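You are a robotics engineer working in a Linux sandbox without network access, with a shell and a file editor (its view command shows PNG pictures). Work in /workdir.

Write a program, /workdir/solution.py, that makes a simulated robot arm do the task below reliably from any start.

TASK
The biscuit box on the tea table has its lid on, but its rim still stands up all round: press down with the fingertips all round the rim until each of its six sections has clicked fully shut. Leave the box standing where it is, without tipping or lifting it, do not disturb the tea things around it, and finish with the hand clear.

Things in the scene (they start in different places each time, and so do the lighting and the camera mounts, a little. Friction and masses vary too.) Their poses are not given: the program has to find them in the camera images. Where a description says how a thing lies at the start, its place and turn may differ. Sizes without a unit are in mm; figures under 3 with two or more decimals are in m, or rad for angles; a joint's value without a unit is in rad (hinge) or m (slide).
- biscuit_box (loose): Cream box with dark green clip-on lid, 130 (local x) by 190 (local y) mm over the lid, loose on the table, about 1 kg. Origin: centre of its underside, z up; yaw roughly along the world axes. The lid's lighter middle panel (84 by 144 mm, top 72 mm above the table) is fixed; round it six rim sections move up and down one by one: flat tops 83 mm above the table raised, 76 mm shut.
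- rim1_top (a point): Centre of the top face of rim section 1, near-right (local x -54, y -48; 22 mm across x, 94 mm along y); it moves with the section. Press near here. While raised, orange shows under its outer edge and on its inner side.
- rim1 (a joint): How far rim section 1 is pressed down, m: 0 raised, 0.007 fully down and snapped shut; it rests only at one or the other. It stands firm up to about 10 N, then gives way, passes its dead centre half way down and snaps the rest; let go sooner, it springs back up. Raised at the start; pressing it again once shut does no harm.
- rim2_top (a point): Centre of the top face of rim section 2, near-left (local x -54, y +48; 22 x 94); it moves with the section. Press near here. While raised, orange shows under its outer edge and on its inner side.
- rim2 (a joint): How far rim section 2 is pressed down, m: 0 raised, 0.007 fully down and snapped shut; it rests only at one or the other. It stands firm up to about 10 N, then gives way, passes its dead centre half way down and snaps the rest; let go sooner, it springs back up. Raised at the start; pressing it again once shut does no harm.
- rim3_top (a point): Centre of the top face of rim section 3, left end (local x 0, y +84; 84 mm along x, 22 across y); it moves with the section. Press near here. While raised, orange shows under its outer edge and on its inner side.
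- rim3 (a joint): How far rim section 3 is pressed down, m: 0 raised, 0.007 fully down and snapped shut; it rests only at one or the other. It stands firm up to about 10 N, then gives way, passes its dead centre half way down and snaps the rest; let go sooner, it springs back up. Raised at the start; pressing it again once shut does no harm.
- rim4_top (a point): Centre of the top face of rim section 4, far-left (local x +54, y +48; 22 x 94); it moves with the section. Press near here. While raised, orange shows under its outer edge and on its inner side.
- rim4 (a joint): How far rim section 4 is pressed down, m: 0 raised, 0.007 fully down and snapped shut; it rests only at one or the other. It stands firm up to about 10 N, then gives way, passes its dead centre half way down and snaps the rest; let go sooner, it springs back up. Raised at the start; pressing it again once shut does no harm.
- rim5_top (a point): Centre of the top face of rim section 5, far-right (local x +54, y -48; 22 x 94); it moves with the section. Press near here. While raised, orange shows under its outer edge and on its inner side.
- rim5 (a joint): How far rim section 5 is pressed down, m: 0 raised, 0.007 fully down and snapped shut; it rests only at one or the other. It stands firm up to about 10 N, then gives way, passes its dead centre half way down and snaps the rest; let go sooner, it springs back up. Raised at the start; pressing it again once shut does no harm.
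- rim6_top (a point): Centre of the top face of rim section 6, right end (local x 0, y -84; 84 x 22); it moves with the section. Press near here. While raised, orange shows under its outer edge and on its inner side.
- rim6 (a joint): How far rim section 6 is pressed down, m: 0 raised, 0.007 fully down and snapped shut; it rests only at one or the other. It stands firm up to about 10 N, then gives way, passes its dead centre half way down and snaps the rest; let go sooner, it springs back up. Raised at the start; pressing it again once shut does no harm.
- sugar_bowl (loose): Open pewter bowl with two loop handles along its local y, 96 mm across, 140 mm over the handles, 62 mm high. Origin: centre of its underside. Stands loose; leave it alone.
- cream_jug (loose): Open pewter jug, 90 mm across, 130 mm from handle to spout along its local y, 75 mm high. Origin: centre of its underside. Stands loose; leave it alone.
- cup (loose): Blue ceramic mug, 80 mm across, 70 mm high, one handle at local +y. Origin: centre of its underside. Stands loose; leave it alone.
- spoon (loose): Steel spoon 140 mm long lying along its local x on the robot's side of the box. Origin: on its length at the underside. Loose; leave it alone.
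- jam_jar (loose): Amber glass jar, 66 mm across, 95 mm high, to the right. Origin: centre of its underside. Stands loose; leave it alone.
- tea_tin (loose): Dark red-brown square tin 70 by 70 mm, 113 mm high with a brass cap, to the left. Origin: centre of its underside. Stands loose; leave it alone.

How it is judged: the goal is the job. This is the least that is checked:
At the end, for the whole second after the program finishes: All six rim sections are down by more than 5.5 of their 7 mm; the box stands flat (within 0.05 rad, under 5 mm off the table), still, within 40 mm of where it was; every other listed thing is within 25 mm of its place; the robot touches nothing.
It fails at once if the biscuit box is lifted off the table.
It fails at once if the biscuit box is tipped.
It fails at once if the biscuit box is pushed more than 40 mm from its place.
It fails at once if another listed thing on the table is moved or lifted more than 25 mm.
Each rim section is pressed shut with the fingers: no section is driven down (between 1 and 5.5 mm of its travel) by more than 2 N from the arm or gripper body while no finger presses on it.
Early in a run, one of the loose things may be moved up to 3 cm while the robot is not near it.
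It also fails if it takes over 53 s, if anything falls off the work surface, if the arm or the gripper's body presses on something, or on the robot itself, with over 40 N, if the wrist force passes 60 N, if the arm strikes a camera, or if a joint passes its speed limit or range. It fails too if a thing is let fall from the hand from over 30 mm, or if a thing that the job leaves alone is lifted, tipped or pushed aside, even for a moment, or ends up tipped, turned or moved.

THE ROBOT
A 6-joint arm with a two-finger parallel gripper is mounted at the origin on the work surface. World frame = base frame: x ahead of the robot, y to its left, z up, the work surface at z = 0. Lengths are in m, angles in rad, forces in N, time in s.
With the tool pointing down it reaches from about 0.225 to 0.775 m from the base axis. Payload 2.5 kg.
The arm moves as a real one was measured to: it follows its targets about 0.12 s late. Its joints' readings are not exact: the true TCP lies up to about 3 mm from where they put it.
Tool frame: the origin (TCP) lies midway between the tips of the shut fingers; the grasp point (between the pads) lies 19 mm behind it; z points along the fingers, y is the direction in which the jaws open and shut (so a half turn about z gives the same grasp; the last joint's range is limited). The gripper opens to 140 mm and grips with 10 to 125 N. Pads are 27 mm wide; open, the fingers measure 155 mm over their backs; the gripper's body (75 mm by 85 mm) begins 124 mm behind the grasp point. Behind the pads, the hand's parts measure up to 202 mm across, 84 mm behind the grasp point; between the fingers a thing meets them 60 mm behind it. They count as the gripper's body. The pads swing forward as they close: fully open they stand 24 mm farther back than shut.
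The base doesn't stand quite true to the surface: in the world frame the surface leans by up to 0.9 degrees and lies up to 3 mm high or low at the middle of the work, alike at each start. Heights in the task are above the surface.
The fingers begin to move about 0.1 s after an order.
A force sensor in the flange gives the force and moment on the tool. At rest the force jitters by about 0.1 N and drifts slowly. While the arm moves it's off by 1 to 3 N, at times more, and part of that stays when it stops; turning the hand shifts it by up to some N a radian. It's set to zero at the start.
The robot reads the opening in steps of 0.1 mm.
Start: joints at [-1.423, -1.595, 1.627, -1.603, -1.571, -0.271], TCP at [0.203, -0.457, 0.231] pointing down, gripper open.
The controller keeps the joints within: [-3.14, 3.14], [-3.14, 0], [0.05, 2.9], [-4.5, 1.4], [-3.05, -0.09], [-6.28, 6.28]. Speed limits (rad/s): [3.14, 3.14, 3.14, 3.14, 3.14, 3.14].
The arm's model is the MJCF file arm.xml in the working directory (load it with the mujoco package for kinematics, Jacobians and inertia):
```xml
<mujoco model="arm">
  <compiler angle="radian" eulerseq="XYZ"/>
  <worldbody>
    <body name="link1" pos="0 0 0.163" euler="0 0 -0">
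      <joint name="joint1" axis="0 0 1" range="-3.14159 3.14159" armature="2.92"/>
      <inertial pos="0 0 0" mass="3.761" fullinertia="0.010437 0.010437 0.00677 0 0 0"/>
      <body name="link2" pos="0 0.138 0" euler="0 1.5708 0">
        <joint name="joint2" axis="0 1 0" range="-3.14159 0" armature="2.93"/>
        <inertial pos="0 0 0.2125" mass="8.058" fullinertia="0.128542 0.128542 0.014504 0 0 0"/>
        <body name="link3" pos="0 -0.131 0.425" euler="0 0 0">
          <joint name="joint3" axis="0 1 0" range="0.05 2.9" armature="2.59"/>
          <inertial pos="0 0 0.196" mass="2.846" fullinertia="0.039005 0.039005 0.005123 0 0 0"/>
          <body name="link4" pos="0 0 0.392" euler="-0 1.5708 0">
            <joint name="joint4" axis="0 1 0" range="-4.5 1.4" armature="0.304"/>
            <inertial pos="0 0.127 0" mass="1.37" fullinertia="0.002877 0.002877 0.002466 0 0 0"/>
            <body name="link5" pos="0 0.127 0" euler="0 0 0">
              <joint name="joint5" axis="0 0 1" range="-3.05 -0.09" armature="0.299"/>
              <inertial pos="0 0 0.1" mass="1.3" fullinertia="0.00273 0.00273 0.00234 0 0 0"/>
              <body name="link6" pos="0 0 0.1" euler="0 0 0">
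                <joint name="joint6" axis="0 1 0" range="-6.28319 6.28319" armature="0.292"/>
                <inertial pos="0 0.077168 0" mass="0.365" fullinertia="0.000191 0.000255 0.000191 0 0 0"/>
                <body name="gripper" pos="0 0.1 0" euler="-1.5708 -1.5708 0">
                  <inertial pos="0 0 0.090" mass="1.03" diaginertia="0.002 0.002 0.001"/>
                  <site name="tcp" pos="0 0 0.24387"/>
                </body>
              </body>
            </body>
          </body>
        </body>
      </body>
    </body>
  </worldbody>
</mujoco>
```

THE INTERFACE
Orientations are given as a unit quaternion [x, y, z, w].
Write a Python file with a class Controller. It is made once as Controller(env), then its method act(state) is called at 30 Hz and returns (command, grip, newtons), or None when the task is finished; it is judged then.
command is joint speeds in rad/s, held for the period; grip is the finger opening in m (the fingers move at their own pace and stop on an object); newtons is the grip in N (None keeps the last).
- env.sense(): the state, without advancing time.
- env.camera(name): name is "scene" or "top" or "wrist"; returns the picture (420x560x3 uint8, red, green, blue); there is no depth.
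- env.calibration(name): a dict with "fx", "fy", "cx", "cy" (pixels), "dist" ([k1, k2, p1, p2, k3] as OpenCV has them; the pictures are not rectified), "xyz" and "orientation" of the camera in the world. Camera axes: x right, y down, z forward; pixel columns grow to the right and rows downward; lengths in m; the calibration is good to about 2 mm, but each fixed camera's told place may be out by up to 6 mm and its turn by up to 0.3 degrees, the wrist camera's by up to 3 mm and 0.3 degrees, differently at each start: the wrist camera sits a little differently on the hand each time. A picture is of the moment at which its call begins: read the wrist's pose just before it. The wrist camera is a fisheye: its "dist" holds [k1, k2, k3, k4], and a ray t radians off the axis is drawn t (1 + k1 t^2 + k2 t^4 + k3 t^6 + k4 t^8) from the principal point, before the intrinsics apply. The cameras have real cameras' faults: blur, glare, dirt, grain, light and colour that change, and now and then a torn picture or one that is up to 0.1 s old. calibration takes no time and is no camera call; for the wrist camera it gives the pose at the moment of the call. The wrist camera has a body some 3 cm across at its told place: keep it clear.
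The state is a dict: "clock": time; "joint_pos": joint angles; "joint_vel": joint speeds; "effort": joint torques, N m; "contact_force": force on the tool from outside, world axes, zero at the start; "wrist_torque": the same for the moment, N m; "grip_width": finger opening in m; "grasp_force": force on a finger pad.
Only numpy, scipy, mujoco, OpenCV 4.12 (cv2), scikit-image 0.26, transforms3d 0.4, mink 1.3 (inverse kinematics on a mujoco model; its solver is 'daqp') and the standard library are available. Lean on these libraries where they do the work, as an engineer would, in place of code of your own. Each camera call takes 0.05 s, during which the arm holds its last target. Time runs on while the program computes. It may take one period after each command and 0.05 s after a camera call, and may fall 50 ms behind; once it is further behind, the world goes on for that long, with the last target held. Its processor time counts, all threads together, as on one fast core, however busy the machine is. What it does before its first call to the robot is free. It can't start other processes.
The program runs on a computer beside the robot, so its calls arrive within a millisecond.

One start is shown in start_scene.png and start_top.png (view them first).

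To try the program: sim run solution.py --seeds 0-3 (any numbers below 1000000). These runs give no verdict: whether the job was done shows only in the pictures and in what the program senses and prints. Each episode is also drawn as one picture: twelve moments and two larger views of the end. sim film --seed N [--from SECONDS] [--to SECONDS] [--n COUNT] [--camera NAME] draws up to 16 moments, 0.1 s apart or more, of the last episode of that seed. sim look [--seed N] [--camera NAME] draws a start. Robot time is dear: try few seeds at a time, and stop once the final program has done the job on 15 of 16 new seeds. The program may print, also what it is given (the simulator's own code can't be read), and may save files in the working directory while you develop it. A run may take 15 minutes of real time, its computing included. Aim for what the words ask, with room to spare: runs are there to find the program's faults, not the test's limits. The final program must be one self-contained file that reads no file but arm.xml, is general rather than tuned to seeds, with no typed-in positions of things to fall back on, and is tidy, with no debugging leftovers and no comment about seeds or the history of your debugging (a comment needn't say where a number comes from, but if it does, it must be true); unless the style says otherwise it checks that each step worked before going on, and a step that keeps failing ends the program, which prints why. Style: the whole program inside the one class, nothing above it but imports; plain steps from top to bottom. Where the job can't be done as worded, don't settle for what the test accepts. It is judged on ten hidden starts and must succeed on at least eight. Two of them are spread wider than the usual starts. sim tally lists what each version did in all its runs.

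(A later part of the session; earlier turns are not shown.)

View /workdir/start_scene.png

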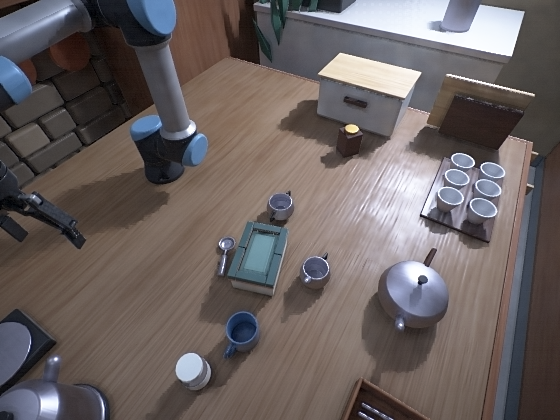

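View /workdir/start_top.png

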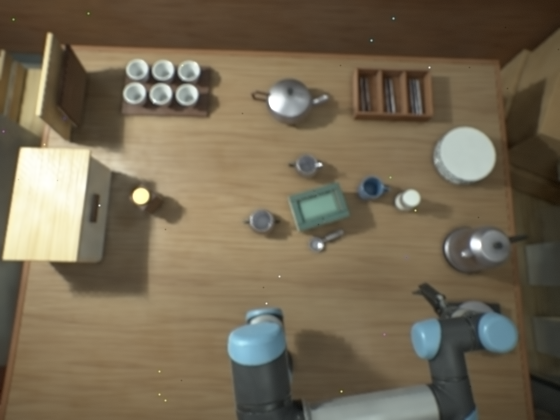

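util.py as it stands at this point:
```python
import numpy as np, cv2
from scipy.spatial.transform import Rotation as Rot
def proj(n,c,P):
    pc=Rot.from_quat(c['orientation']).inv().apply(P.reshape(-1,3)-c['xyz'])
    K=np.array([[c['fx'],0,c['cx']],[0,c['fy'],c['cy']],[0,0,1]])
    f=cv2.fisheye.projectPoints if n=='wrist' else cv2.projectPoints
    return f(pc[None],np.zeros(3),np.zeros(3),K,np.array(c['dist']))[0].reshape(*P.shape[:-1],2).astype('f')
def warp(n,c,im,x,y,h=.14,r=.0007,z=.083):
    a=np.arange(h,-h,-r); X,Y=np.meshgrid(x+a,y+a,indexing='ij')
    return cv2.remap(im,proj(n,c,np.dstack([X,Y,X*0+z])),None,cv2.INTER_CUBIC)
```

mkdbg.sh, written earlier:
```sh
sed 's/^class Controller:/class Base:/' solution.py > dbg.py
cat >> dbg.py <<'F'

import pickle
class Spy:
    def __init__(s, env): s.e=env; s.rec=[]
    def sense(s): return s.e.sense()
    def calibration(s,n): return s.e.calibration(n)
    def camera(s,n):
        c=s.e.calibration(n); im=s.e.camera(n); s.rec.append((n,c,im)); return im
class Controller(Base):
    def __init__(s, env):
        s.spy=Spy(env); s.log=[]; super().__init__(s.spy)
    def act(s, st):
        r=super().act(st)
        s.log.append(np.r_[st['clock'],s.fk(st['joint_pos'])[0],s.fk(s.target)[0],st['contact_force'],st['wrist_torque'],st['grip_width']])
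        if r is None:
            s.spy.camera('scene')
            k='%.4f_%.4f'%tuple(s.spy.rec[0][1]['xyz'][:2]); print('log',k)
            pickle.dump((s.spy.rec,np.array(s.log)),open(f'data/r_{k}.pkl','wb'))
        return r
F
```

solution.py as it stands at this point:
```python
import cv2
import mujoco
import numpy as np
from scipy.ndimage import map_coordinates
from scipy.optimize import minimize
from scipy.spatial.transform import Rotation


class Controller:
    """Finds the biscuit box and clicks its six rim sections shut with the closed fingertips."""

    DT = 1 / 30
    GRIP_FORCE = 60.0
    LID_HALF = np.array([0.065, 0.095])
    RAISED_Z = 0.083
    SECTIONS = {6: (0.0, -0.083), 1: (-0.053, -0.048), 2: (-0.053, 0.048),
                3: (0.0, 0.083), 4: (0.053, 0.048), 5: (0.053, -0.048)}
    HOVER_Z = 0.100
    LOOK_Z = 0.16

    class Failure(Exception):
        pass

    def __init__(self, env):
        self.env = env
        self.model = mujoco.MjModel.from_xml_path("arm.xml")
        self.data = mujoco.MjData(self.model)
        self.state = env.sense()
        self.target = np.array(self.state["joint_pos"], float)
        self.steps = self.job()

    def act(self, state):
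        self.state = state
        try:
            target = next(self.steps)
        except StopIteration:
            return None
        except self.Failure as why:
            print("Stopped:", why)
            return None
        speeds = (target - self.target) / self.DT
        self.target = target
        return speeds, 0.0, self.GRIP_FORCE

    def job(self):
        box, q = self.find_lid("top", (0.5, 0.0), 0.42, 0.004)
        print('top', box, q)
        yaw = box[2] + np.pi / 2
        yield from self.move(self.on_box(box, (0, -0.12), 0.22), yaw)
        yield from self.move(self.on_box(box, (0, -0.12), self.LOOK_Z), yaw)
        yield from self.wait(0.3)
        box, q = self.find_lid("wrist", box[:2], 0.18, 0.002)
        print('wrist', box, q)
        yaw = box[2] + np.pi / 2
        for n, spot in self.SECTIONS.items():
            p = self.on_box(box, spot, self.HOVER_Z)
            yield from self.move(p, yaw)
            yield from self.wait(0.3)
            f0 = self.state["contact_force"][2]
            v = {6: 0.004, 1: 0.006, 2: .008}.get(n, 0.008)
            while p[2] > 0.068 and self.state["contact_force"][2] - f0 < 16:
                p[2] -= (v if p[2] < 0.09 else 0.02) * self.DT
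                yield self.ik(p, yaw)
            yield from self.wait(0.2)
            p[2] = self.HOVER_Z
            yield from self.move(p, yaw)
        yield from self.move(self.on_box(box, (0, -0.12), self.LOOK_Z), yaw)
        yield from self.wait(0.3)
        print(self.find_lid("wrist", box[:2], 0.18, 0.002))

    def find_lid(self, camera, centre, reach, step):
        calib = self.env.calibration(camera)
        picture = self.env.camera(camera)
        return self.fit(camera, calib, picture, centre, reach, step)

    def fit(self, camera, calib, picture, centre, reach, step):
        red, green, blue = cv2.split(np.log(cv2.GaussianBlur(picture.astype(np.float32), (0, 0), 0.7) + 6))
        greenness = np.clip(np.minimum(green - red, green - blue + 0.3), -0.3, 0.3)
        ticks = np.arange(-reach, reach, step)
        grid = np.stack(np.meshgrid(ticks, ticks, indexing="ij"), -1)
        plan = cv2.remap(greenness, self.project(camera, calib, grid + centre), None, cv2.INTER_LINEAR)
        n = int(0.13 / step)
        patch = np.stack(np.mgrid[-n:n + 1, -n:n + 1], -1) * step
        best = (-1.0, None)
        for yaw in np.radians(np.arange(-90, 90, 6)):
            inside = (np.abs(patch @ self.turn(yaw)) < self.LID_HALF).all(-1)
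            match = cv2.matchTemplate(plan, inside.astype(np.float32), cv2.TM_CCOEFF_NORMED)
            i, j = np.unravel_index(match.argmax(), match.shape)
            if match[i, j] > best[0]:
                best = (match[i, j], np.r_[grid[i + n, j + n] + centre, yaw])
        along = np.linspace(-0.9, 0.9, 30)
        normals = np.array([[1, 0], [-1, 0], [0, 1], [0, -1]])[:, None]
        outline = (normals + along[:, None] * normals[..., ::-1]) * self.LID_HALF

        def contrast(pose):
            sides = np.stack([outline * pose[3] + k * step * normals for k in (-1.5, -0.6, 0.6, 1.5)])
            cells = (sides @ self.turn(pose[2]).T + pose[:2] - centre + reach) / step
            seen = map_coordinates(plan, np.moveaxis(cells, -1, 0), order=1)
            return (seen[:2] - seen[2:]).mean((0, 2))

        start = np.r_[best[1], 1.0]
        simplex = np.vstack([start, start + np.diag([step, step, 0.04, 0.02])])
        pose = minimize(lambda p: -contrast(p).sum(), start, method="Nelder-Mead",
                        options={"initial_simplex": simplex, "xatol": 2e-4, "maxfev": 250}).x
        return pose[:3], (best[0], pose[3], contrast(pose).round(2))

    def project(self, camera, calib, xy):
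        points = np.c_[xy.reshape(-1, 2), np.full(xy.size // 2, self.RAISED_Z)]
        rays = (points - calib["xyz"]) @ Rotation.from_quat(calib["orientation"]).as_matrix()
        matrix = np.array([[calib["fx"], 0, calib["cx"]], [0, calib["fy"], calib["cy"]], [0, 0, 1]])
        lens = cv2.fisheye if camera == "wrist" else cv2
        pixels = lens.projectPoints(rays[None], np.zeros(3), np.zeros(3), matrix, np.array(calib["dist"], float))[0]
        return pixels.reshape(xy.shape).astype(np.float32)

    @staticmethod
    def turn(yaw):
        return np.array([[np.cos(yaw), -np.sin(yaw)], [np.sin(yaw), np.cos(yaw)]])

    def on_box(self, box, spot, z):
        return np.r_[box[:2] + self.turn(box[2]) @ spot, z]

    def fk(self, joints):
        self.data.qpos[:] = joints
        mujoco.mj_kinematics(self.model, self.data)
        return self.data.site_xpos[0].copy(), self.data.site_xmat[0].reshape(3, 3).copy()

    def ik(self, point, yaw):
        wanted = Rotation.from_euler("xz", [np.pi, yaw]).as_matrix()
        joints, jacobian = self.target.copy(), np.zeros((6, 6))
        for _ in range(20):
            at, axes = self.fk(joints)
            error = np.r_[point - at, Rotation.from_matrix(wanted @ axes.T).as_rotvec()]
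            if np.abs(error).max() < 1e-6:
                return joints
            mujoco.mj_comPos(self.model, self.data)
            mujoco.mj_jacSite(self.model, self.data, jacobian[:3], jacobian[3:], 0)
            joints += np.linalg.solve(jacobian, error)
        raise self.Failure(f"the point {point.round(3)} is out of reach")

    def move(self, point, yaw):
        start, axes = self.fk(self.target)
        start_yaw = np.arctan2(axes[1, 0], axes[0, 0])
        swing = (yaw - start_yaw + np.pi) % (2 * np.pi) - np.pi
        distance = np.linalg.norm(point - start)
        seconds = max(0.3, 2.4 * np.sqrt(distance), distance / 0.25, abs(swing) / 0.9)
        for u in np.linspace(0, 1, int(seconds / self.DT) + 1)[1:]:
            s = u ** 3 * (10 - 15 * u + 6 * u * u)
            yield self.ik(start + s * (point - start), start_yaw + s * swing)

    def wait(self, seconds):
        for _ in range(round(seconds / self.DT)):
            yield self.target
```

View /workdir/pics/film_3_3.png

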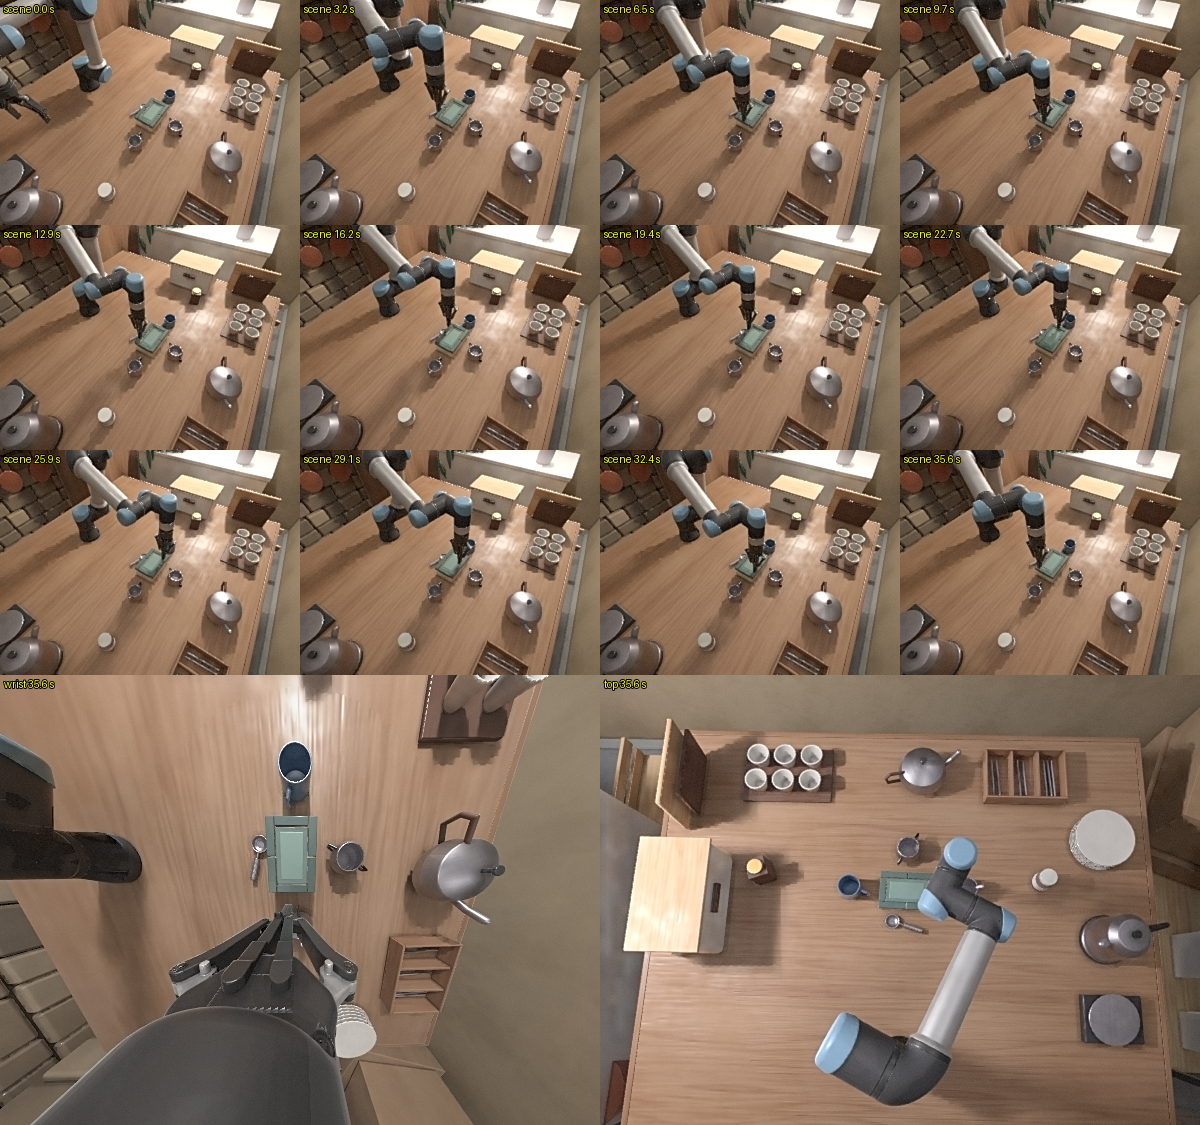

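```bash
cd /workdir; cat > solution.py <<'E'
import cv2
import mujoco
import numpy as np
from scipy.ndimage import map_coordinates
from scipy.optimize import minimize
from scipy.spatial.transform import Rotation


class Controller:
    """Finds the biscuit box and clicks its six rim sections shut with the closed fingertips.

    A box pose is (x, y, yaw). The hand points down throughout, its pads along the box's length.
    The steps are generators that yield one joint target per control period.
    """

    DT = 1 / 30
    GRIP_FORCE = 60.0
    LAST_PRESS_TIME = 44.0

    LID_HALF = np.array([0.065, 0.095])
    RAISED_Z = 0.083
    TRAVEL = 0.007
    # Where to press each section, in the box's frame: 1 mm inside the centre of its top.
    SECTIONS = {6: (0.0, -0.083), 1: (-0.053, -0.048), 2: (-0.053, 0.048),
                3: (0.0, 0.083), 4: (0.053, 0.048), 5: (0.053, -0.048)}
    # TCP places, in the box's frame, that put the wrist camera over the lid and the fingers beside it.
    VIEWPOINTS = [(-0.024, -0.12), (-0.06, -0.125), (0.015, -0.125), (-0.024, -0.14)]

    CLEAR_Z = 0.22
    LOOK_Z = 0.16
    HOVER_Z = 0.102
    PRESS_SPEED = 0.007
    TOUCH_FORCE = 4.5
    MAX_FORCE = 19.0

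    class Failure(Exception):
        """A step that could not be done; the message says why."""

    def __init__(self, env):
        self.env = env
        self.model = mujoco.MjModel.from_xml_path("arm.xml")
        self.data = mujoco.MjData(self.model)
        self.state = env.sense()
        self.target = np.array(self.state["joint_pos"], float)
        self.steps = self.job()

    def act(self, state):
        self.state = state
        try:
            target = next(self.steps)
        except StopIteration:
            return None
        except self.Failure as why:
            print("Stopped:", why)
            return None
        speeds = (target - self.target) / self.DT
        self.target = target
        return speeds, 0.0, self.GRIP_FORCE

    # ---- The job ----

    def job(self):
        # 1. Find the box roughly with a fixed camera.
        box = yield from self.find_box()

        # 2. Bring the hand over it, shutting the fingers on the way.
        yield from self.move(box, self.VIEWPOINTS[0], self.CLEAR_Z)
        if self.state["grip_width"] > 0.003:
            raise self.Failure("the fingers did not shut")

        # 3. Measure its pose with the wrist camera.
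        box = yield from self.measure_box(box)
        first_place = box[:2]

        # 4. Press the sections one by one; after a doubtful press, measure the box again and repeat.
        shut_z = None
        for number, spot in self.SECTIONS.items():
            for attempt in range(3):
                if attempt:
                    box = yield from self.measure_box(box)
                if self.state["clock"] > self.LAST_PRESS_TIME:
                    raise self.Failure(f"out of time at section {number}")
                shut, stop_z, felt = yield from self.press(box, spot, shut_z)
                print(f"Section {number}: {felt}")
                if shut:
                    shut_z = stop_z
                    break
            else:
                raise self.Failure(f"section {number} would not shut")

        # 5. Check that the box has stayed in its place, and lift the hand clear.
        box = yield from self.measure_box(box)
        shift = np.linalg.norm(box[:2] - first_place)
        yield from self.move(box, self.VIEWPOINTS[0], self.CLEAR_Z)
        yield from self.settle()
        if shift > 0.02:
            raise self.Failure(f"the rim is shut, but the box has moved {shift * 1000:.0f} mm")
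        print(f"Done: all six sections are shut; the box is {shift * 1000:.1f} mm from where it was.")

    def find_box(self):
        for camera in ("top", "top", "scene") * 3:
            box, _ = self.find_lid(camera, centre=(0.5, 0.0), reach=0.45, step=0.004)
            if box is not None:
                return box
            yield from self.wait(0.1)
        raise self.Failure("the fixed cameras do not show the box")

    def measure_box(self, box):
        """Looks down on the lid until two pictures show its whole outline in the same place."""
        for viewpoint in self.VIEWPOINTS:
            yield from self.move(box, viewpoint, self.LOOK_Z)
            yield from self.settle()
            expected, sightings = box, []
            for _ in range(3):
                yield from self.wait(0.15)
                seen, sharp = self.find_lid("wrist", centre=expected[:2], reach=0.19, step=0.002)
                if seen is None:
                    continue
                # The lid looks the same after a half turn: keep the yaw nearest the last one.
                seen[2] -= np.pi * np.round((seen[2] - box[2]) / np.pi)
                box = seen
                if np.linalg.norm(box[:2] - expected[:2]) > 0.02:
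                    break
                if sharp:
                    for earlier in sightings:
                        if np.all(np.abs(seen - earlier) < (0.0015, 0.0015, 0.02)):
                            return (seen + earlier) / 2
                    sightings.append(seen)
        raise self.Failure("the wrist camera gives no steady view of the lid")

    def press(self, box, spot, shut_z):
        """Presses one section and lifts off. Returns (shut, height of the stop, what was felt).

        A section that shuts resists, lets the force fall away, and stops one travel lower.
        shut_z is the height at which the previous section stopped, or None for the first.
        """
        if shut_z is None:
            start_z, lowest_z = self.RAISED_Z + 0.011, self.RAISED_Z - 0.018
        else:
            start_z, lowest_z = shut_z + self.TRAVEL + 0.004, shut_z - 0.006
        yield from self.move(box, spot, self.HOVER_Z)
        yield from self.move(box, spot, start_z)
        yield from self.settle()
        zero = self.state["contact_force"][2]

        touch_z = stop_z = None
        gave_way, peak = False, 0.0
        for z in np.arange(start_z, lowest_z, -self.PRESS_SPEED * self.DT):
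            yield self.joints_for(self.on_box(box, spot, z), box[2] + np.pi / 2)
            force = self.state["contact_force"][2] - zero
            height = self.tool_pose(self.state["joint_pos"])[0][2]
            peak = max(peak, force)
            if touch_z is None:
                if force > self.TOUCH_FORCE:
                    touch_z = height
            elif force < self.TOUCH_FORCE / 2:
                gave_way = True
            elif force > (self.TOUCH_FORCE if gave_way else self.MAX_FORCE):
                stop_z = height
                break
        yield from self.move(box, spot, self.HOVER_Z)

        if stop_z is None:
            return False, None, "met no firm stop"
        travel = touch_z - stop_z
        felt = f"{travel * 1000:.1f} mm down to a stop at {stop_z * 1000:.1f} mm, peak {peak:.1f} N"
        if gave_way and abs(travel - self.TRAVEL) < 0.001:
            return True, stop_z, "clicked, " + felt
        if shut_z is not None and abs(stop_z - shut_z) < 0.002:
            return True, stop_z, "level with its shut neighbour, " + felt
        return False, stop_z, "no click, " + felt

    # ---- Seeing ----

    def find_lid(self, camera, centre, reach, step):
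        """Searches a square of half-width reach for the lid.

        Returns its pose (None if it is not there) and whether all four edges show sharply.
        """
        calibration = self.env.calibration(camera)
        picture = self.env.camera(camera).astype(np.float32)

        # Map how green things are onto the plane of the rim; the blue term leaves out the mug.
        red, green, blue = cv2.split(np.log(cv2.GaussianBlur(picture, (0, 0), 0.7) + 6))
        greenness = np.clip(np.minimum(green - red, green - blue + 0.3), -0.3, 0.3)
        ticks = np.arange(-reach, reach, step)
        grid = np.stack(np.meshgrid(ticks, ticks, indexing="ij"), -1) + centre
        plan = cv2.remap(greenness, self.pixels_of(grid, camera, calibration), None,
                         cv2.INTER_LINEAR, borderValue=float(np.median(greenness)))

        # Match a rectangle of the lid's size at every place and turn.
        n = int(0.13 / step)
        patch = np.stack(np.mgrid[-n:n + 1, -n:n + 1], -1) * step
        matches = []
        for yaw in np.radians(np.arange(-90, 90, 6)):
            template = (np.abs(patch @ self.turn(yaw)) < self.LID_HALF).all(-1).astype(np.float32)
            scores = cv2.matchTemplate(plan, template, cv2.TM_CCOEFF_NORMED)
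            i, j = np.unravel_index(scores.argmax(), scores.shape)
            matches.append((scores[i, j], *grid[i + n, j + n], yaw))
        score, *rough = max(matches)
        if score < 0.65:
            return None, False

        # Refine (x, y, yaw, scale) for the greatest contrast across the four edges.
        normals = np.array([[1, 0], [-1, 0], [0, 1], [0, -1]])[:, None]
        outline = (normals + np.linspace(-0.9, 0.9, 30)[:, None] * normals[..., ::-1]) * self.LID_HALF

        def edge_contrast(fit):
            bands = np.stack([outline * fit[3] + k * step * normals for k in (-1.5, -0.6, 0.6, 1.5)])
            cells = (bands @ self.turn(fit[2]).T + fit[:2] - grid[0, 0]) / step
            values = map_coordinates(plan, np.moveaxis(cells, -1, 0), order=1)
            return (values[:2] - values[2:]).mean((0, 2))

        start = np.r_[rough, 1.0]
        simplex = np.vstack([start, start + np.diag([step, step, 0.04, -0.02])])
        fit = minimize(lambda p: -edge_contrast(p).sum(), start, method="Nelder-Mead",
                       options={"initial_simplex": simplex, "xatol": 2e-4, "maxfev": 250}).x
        contrast = edge_contrast(fit)
        return fit[:3], 0.93 < fit[3] < 1.05 and contrast.min() > 0.3 * contrast.max()

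    def pixels_of(self, places, camera, calibration):
        """Where (x, y) places at the height of the raised rim appear in a camera's picture."""
        c = calibration
        points = np.c_[places.reshape(-1, 2), np.full(places.size // 2, self.RAISED_Z)]
        rays = (points - c["xyz"]) @ Rotation.from_quat(c["orientation"]).as_matrix()
        matrix = np.array([[c["fx"], 0, c["cx"]], [0, c["fy"], c["cy"]], [0, 0, 1]])
        project = cv2.fisheye.projectPoints if camera == "wrist" else cv2.projectPoints
        pixels, _ = project(rays[None], np.zeros(3), np.zeros(3), matrix, np.array(c["dist"], float))
        return pixels.reshape(places.shape).astype(np.float32)

    # ---- Moving ----

    def move(self, box, spot, z):
        """Takes the TCP smoothly along a straight line to height z over a spot in the box's frame."""
        start, axes = self.tool_pose(self.target)
        start_yaw = np.arctan2(axes[1, 0], axes[0, 0])
        line = self.on_box(box, spot, z) - start
        swing = (box[2] + np.pi / 2 - start_yaw + np.pi) % (2 * np.pi) - np.pi
        length = np.linalg.norm(line)
        seconds = max(0.3, 2.4 * np.sqrt(length), length / 0.25, abs(swing) / 0.9)
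        for u in np.linspace(0, 1, int(seconds / self.DT) + 1)[1:]:
            share = u ** 3 * (10 - 15 * u + 6 * u * u)
            yield self.joints_for(start + share * line, start_yaw + share * swing)

    def settle(self):
        """Waits for the arm to catch up with its target."""
        yield from self.wait(0.2)
        for _ in range(30):
            if np.abs(self.state["joint_pos"] - self.target).max() < 0.001:
                return
            yield self.target
        raise self.Failure("the arm did not reach its target")

    def wait(self, seconds):
        for _ in range(round(seconds / self.DT)):
            yield self.target

    # ---- Geometry ----

    def joints_for(self, point, yaw):
        """The joint angles, near the present target, that put the TCP at a point, pointing down."""
        wanted = Rotation.from_euler("xz", [np.pi, yaw]).as_matrix()
        joints, jacobian = self.target.copy(), np.zeros((6, 6))
        lower, upper = self.model.jnt_range.T
        for _ in range(20):
            place, axes = self.tool_pose(joints)
            error = np.r_[point - place, Rotation.from_matrix(wanted @ axes.T).as_rotvec()]
            if np.abs(error).max() < 1e-6:
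                return joints
            mujoco.mj_comPos(self.model, self.data)
            mujoco.mj_jacSite(self.model, self.data, jacobian[:3], jacobian[3:], self.model.site("tcp").id)
            joints = np.clip(joints + np.linalg.solve(jacobian, error), lower, upper)
        raise self.Failure(f"the point {point.round(3)} is out of reach")

    def tool_pose(self, joints):
        self.data.qpos[:] = joints
        mujoco.mj_kinematics(self.model, self.data)
        tcp = self.data.site("tcp")
        return tcp.xpos.copy(), tcp.xmat.reshape(3, 3).copy()

    def on_box(self, box, spot, z):
        return np.r_[box[:2] + self.turn(box[2]) @ spot, z]

    @staticmethod
    def turn(yaw):
        return np.array([[np.cos(yaw), -np.sin(yaw)], [np.sin(yaw), np.cos(yaw)]])
E
sed -i 's/s\.fk(/s.tool_pose(/g' mkdbg.sh
sed -i "s|^class Controller(Base):|class Controller(Base):\n    def find_lid(s,camera,**k):\n        r=super().find_lid(camera,**k); print(' ',camera,'%.1f'%s.state['clock'],r); return r|" mkdbg.sh
sh mkdbg.sh; sim run dbg.py --seeds 4-7
```

```text
seed 4: ran (28.07 s)
  peaks (forces smoothed over 0.04 s; joint_speed as a share of its limit): {'wrist_N': 10.7, 'joint_speed': 0.31}
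  printed:
      top 0.0 (array([ 6.33081453e-01,  5.58051224e-05, -7.25483945e-01]), np.True_)
      wrist 3.1 (array([ 0.63768047,  0.00422114, -0.72594868]), np.True_)
      wrist 3.3 (array([ 0.63768339,  0.00421316, -0.72591679]), np.True_)
    Section 6: clicked, 7.1 mm down to a stop at 73.0 mm, peak 10.2 N
    Section 1: clicked, 7.0 mm down to a stop at 72.8 mm, peak 10.6 N
    Section 2: clicked, 7.1 mm down to a stop at 72.0 mm, peak 11.0 N
    Section 3: clicked, 7.1 mm down to a stop at 71.7 mm, peak 10.6 N
    Section 4: clicked, 7.2 mm down to a stop at 71.9 mm, peak 10.2 N
    Section 5: clicked, 7.1 mm down to a stop at 72.8 mm, peak 10.4 N
      wrist 25.7 (array([ 0.63755848,  0.00329759, -0.72388464]), np.True_)
      wrist 25.9 (array([ 0.63756134,  0.00330048, -0.72418338]), np.True_)
    Done: all six sections are shut; the box is 0.9 mm from where it was.
    log 0.2768_-0.0120
seed 5: ran (28.5 s)
  peaks (forces smoothed over 0.04 s; joint_speed as a share of its limit): {'wrist_N': 11.94, 'joint_speed': 0.33}
  printed:
      top 0.0 (array([ 0.53286643,  0.00114844, -0.23407192]), np.True_)
      wrist 3.7 (array([ 0.53680973,  0.00238928, -0.22512026]), np.True_)
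      wrist 3.9 (array([ 0.53682051,  0.00239944, -0.22516147]), np.True_)
    Section 6: clicked, 7.1 mm down to a stop at 73.6 mm, peak 10.1 N
    Section 1: clicked, 7.1 mm down to a stop at 73.6 mm, peak 10.3 N
    Section 2: clicked, 7.2 mm down to a stop at 72.8 mm, peak 10.5 N
    Section 3: clicked, 7.2 mm down to a stop at 72.3 mm, peak 10.4 N
    Section 4: clicked, 7.1 mm down to a stop at 72.4 mm, peak 9.9 N
    Section 5: clicked, 7.1 mm down to a stop at 73.1 mm, peak 10.1 N
      wrist 26.1 (array([ 0.53706908,  0.00115175, -0.22491351]), np.True_)
      wrist 26.3 (array([ 0.53707179,  0.00112884, -0.22484368]), np.True_)
    Done: all six sections are shut; the box is 1.3 mm from where it was.
    log 0.2856_0.0129
seed 6: ran (28.7 s)
  peaks (forces smoothed over 0.04 s; joint_speed as a share of its limit): {'wrist_N': 14.02, 'joint_speed': 0.32}
  printed:
      top 0.0 (array([ 0.50000292,  0.04491931, -0.07532598]), np.True_)
      wrist 3.9 (array([ 0.49929273,  0.04821583, -0.08035527]), np.True_)
      wrist 4.1 (array([ 0.4993104 ,  0.04817792, -0.08122113]), np.True_)
    Section 6: clicked, 7.1 mm down to a stop at 73.4 mm, peak 10.6 N
    Section 1: clicked, 7.0 mm down to a stop at 73.6 mm, peak 11.2 N
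    Section 2: clicked, 7.2 mm down to a stop at 72.8 mm, peak 10.6 N
    Section 3: clicked, 7.1 mm down to a stop at 72.3 mm, peak 10.0 N
    Section 4: clicked, 7.1 mm down to a stop at 72.3 mm, peak 10.3 N
    Section 5: clicked, 7.0 mm down to a stop at 73.0 mm, peak 10.3 N
      wrist 26.4 (array([ 0.49933491,  0.04681897, -0.08074344]), np.True_)
      wrist 26.5 (array([ 0.49933573,  0.04677247, -0.08010898]), np.True_)
    Done: all six sections are shut; the box is 1.4 mm from where it was.
    log 0.3128_-0.0131
seed 7: ran (28.92 s, 0.05 s of it while the program computed)
  peaks (forces smoothed over 0.04 s; joint_speed as a share of its limit): {'wrist_N': 13.75, 'joint_speed': 0.32}
  printed:
      top 0.0 (array([ 0.50823179,  0.19311198, -0.13183222]), np.True_)
      wrist 3.9 (array([ 0.50808161,  0.19464886, -0.13467445]), np.True_)
      wrist 4.0 (array([ 0.50808733,  0.19465306, -0.1347244 ]), np.True_)
    Section 6: clicked, 7.1 mm down to a stop at 72.5 mm, peak 10.4 N
    Section 1: clicked, 7.1 mm down to a stop at 72.5 mm, peak 10.6 N
    Section 2: clicked, 7.1 mm down to a stop at 71.8 mm, peak 10.4 N
    Section 3: clicked, 7.1 mm down to a stop at 71.3 mm, peak 10.4 N
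    Section 4: clicked, 7.1 mm down to a stop at 71.3 mm, peak 10.1 N
    Section 5: clicked, 7.1 mm down to a stop at 72.0 mm, peak 10.0 N
      wrist 26.6 (array([ 0.50845146,  0.19357469, -0.13461414]), np.True_)
      wrist 26.8 (array([ 0.50845583,  0.1935867 , -0.13435881]), np.True_)
    Done: all six sections are shut; the box is 1.1 mm from where it was.
    log 0.2724_-0.0084
seed 4 drawn, picture: /workdir/pics/film_7_4.png
seed 5 drawn, picture: /workdir/pics/film_7_5.png
seed 6 drawn, picture: /workdir/pics/film_7_6.png
seed 7 drawn, picture: /workdir/pics/film_7_7.png
4 run
```

View /workdir/pics/film_7_4.png

```bash
cd /workdir; cat > chk.py <<'E'
import pickle,glob,numpy as np,cv2,sys,os
import solution
from util import *
src=open('solution.py').read().replace("        return fit[:3], 0.93","        self.q=(round(float(score),2),round(fit[3],3),contrast.round(2))\n        return fit[:3], 0.93")
ns={}; exec(src,ns); C=ns['Controller']; c=C.__new__(C)
class E:
    def calibration(s,n): return s.r[1]
    def camera(s,n): return s.r[2]
c.env=E(); rows=[]
for f in sorted(glob.glob('data/r_*'),key=os.path.getmtime)[-int(sys.argv[1]):]:
    r,L=pickle.load(open(f,'rb')); print(f); row=[]
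    W=[x for x in r if x[0]=='wrist']
    for x in (r[0],W[0],W[-1],r[-1]):
        c.env.r=x; c.q=None
        o=c.find_lid(x[0],*((b[:2],.19,.002) if x[0]=='wrist' else ((.5,0),.45,.004)))
        if o[0] is not None and x[0]!='scene': b=o[0]
        print('  ',x[0],None if o[0] is None else o[0].round(4),c.q)
        w=warp(*x,*b[:2],h=.15,r=.0008); row.append(np.clip(w*(110/w.mean()),0,255).astype('u1')[...,::-1])
    rows.append(np.hstack(row))
cv2.imwrite('m.png',np.vstack(rows))
E
python chk.py 4
```

View /workdir/m.png

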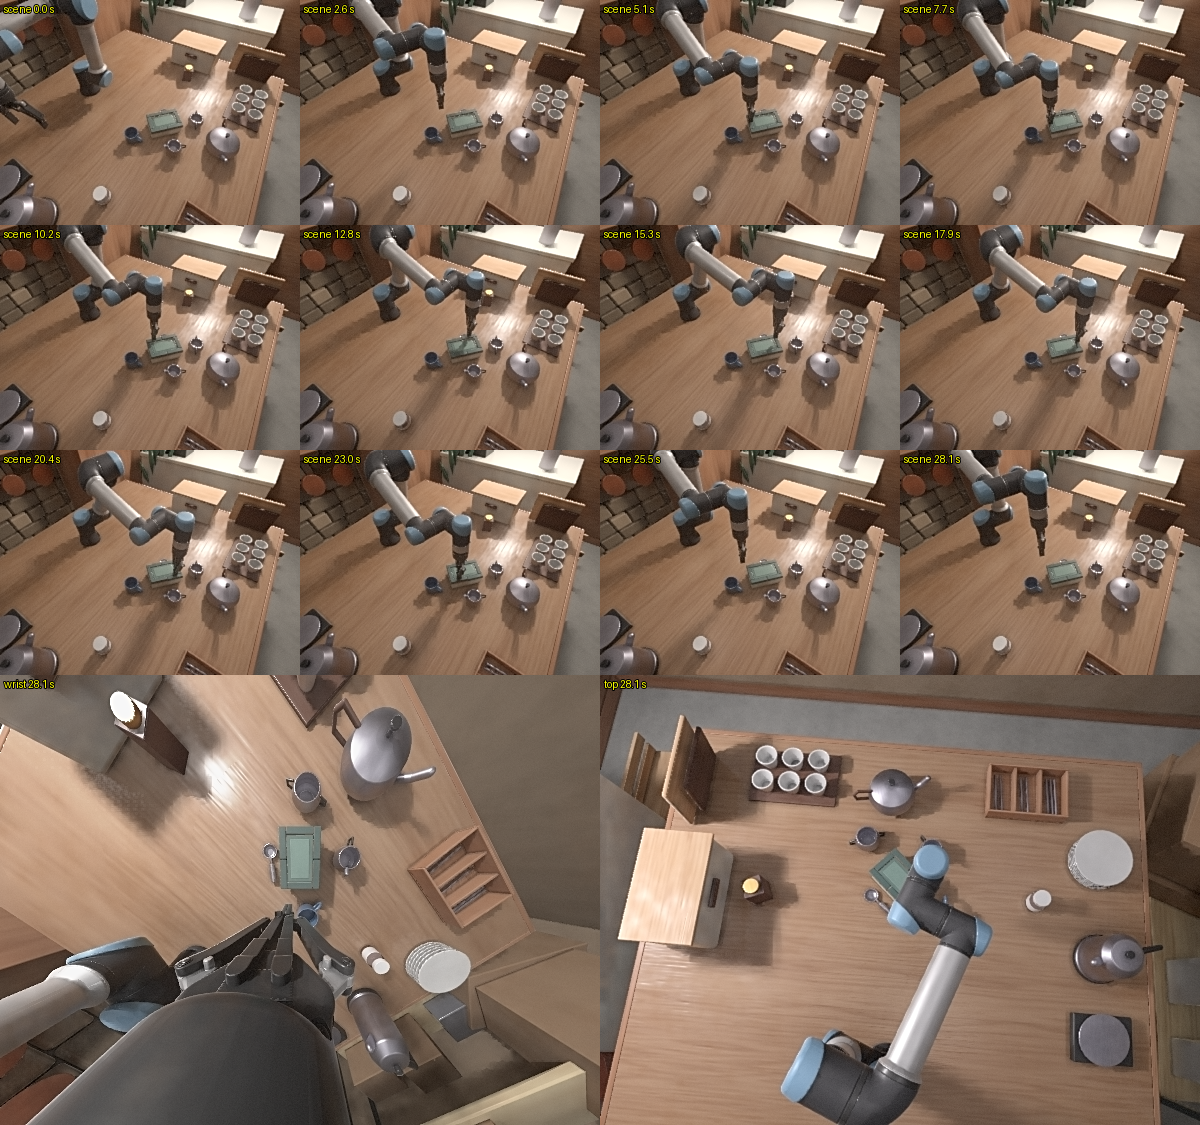

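```text
data/r_0.2768_-0.0120.pkl
   top [ 6.331e-01  1.000e-04 -7.255e-01] (0.91, np.float64(0.993), array([0.12, 0.13, 0.11, 0.14], dtype=float32))
   wrist [ 0.6377  0.0042 -0.7259] (0.87, np.float64(0.976), array([0.38, 0.35, 0.32, 0.39], dtype=float32))
   wrist [ 0.6376  0.0033 -0.7242] (0.85, np.float64(0.954), array([0.39, 0.34, 0.31, 0.39], dtype=float32))
   scene [ 0.6391 -0.0025 -0.7492] (0.91, np.float64(0.988), array([0.14, 0.1 , 0.12, 0.18], dtype=float32))
data/r_0.2856_0.0129.pkl
   top [ 0.5329  0.0011 -0.2341] (0.92, np.float64(1.002), array([0.12, 0.12, 0.11, 0.13], dtype=float32))
   wrist [ 0.5368  0.0024 -0.2251] (0.89, np.float64(0.972), array([0.37, 0.41, 0.31, 0.44], dtype=float32))
   wrist [ 0.5371  0.0011 -0.2248] (0.87, np.float64(0.95), array([0.38, 0.41, 0.31, 0.44], dtype=float32))
   scene [ 0.5425 -0.0082 -0.2357] (0.9, np.float64(1.0), array([0.13, 0.12, 0.17, 0.18], dtype=float32))
data/r_0.3128_-0.0131.pkl
   top [ 0.5     0.0449 -0.0753] (0.93, np.float64(0.998), array([0.14, 0.14, 0.13, 0.15], dtype=float32))
   wrist [ 0.4993  0.0482 -0.0804] (0.91, np.float64(0.992), array([0.36, 0.27, 0.29, 0.29], dtype=float32))
   wrist [ 0.4993  0.0468 -0.0802] (0.91, np.float64(0.972), array([0.36, 0.27, 0.28, 0.3 ], dtype=float32))
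   scene [ 0.5052  0.0428 -0.091 ] (0.73, np.float64(1.004), array([0.13, 0.04, 0.08, 0.13], dtype=float32))
data/r_0.2724_-0.0084.pkl
   top [ 0.5082  0.1931 -0.1318] (0.92, np.float64(0.999), array([0.15, 0.15, 0.13, 0.15], dtype=float32))
   wrist [ 0.5081  0.1946 -0.1347] (0.88, np.float64(0.994), array([0.37, 0.29, 0.32, 0.39], dtype=float32))
   wrist [ 0.5084  0.1936 -0.1343] (0.88, np.float64(0.971), array([0.37, 0.3 , 0.31, 0.4 ], dtype=float32))
   scene [ 0.5141  0.1859 -0.1668] (0.85, np.float64(1.007), array([0.11, 0.08, 0.06, 0.13], dtype=float32))
```

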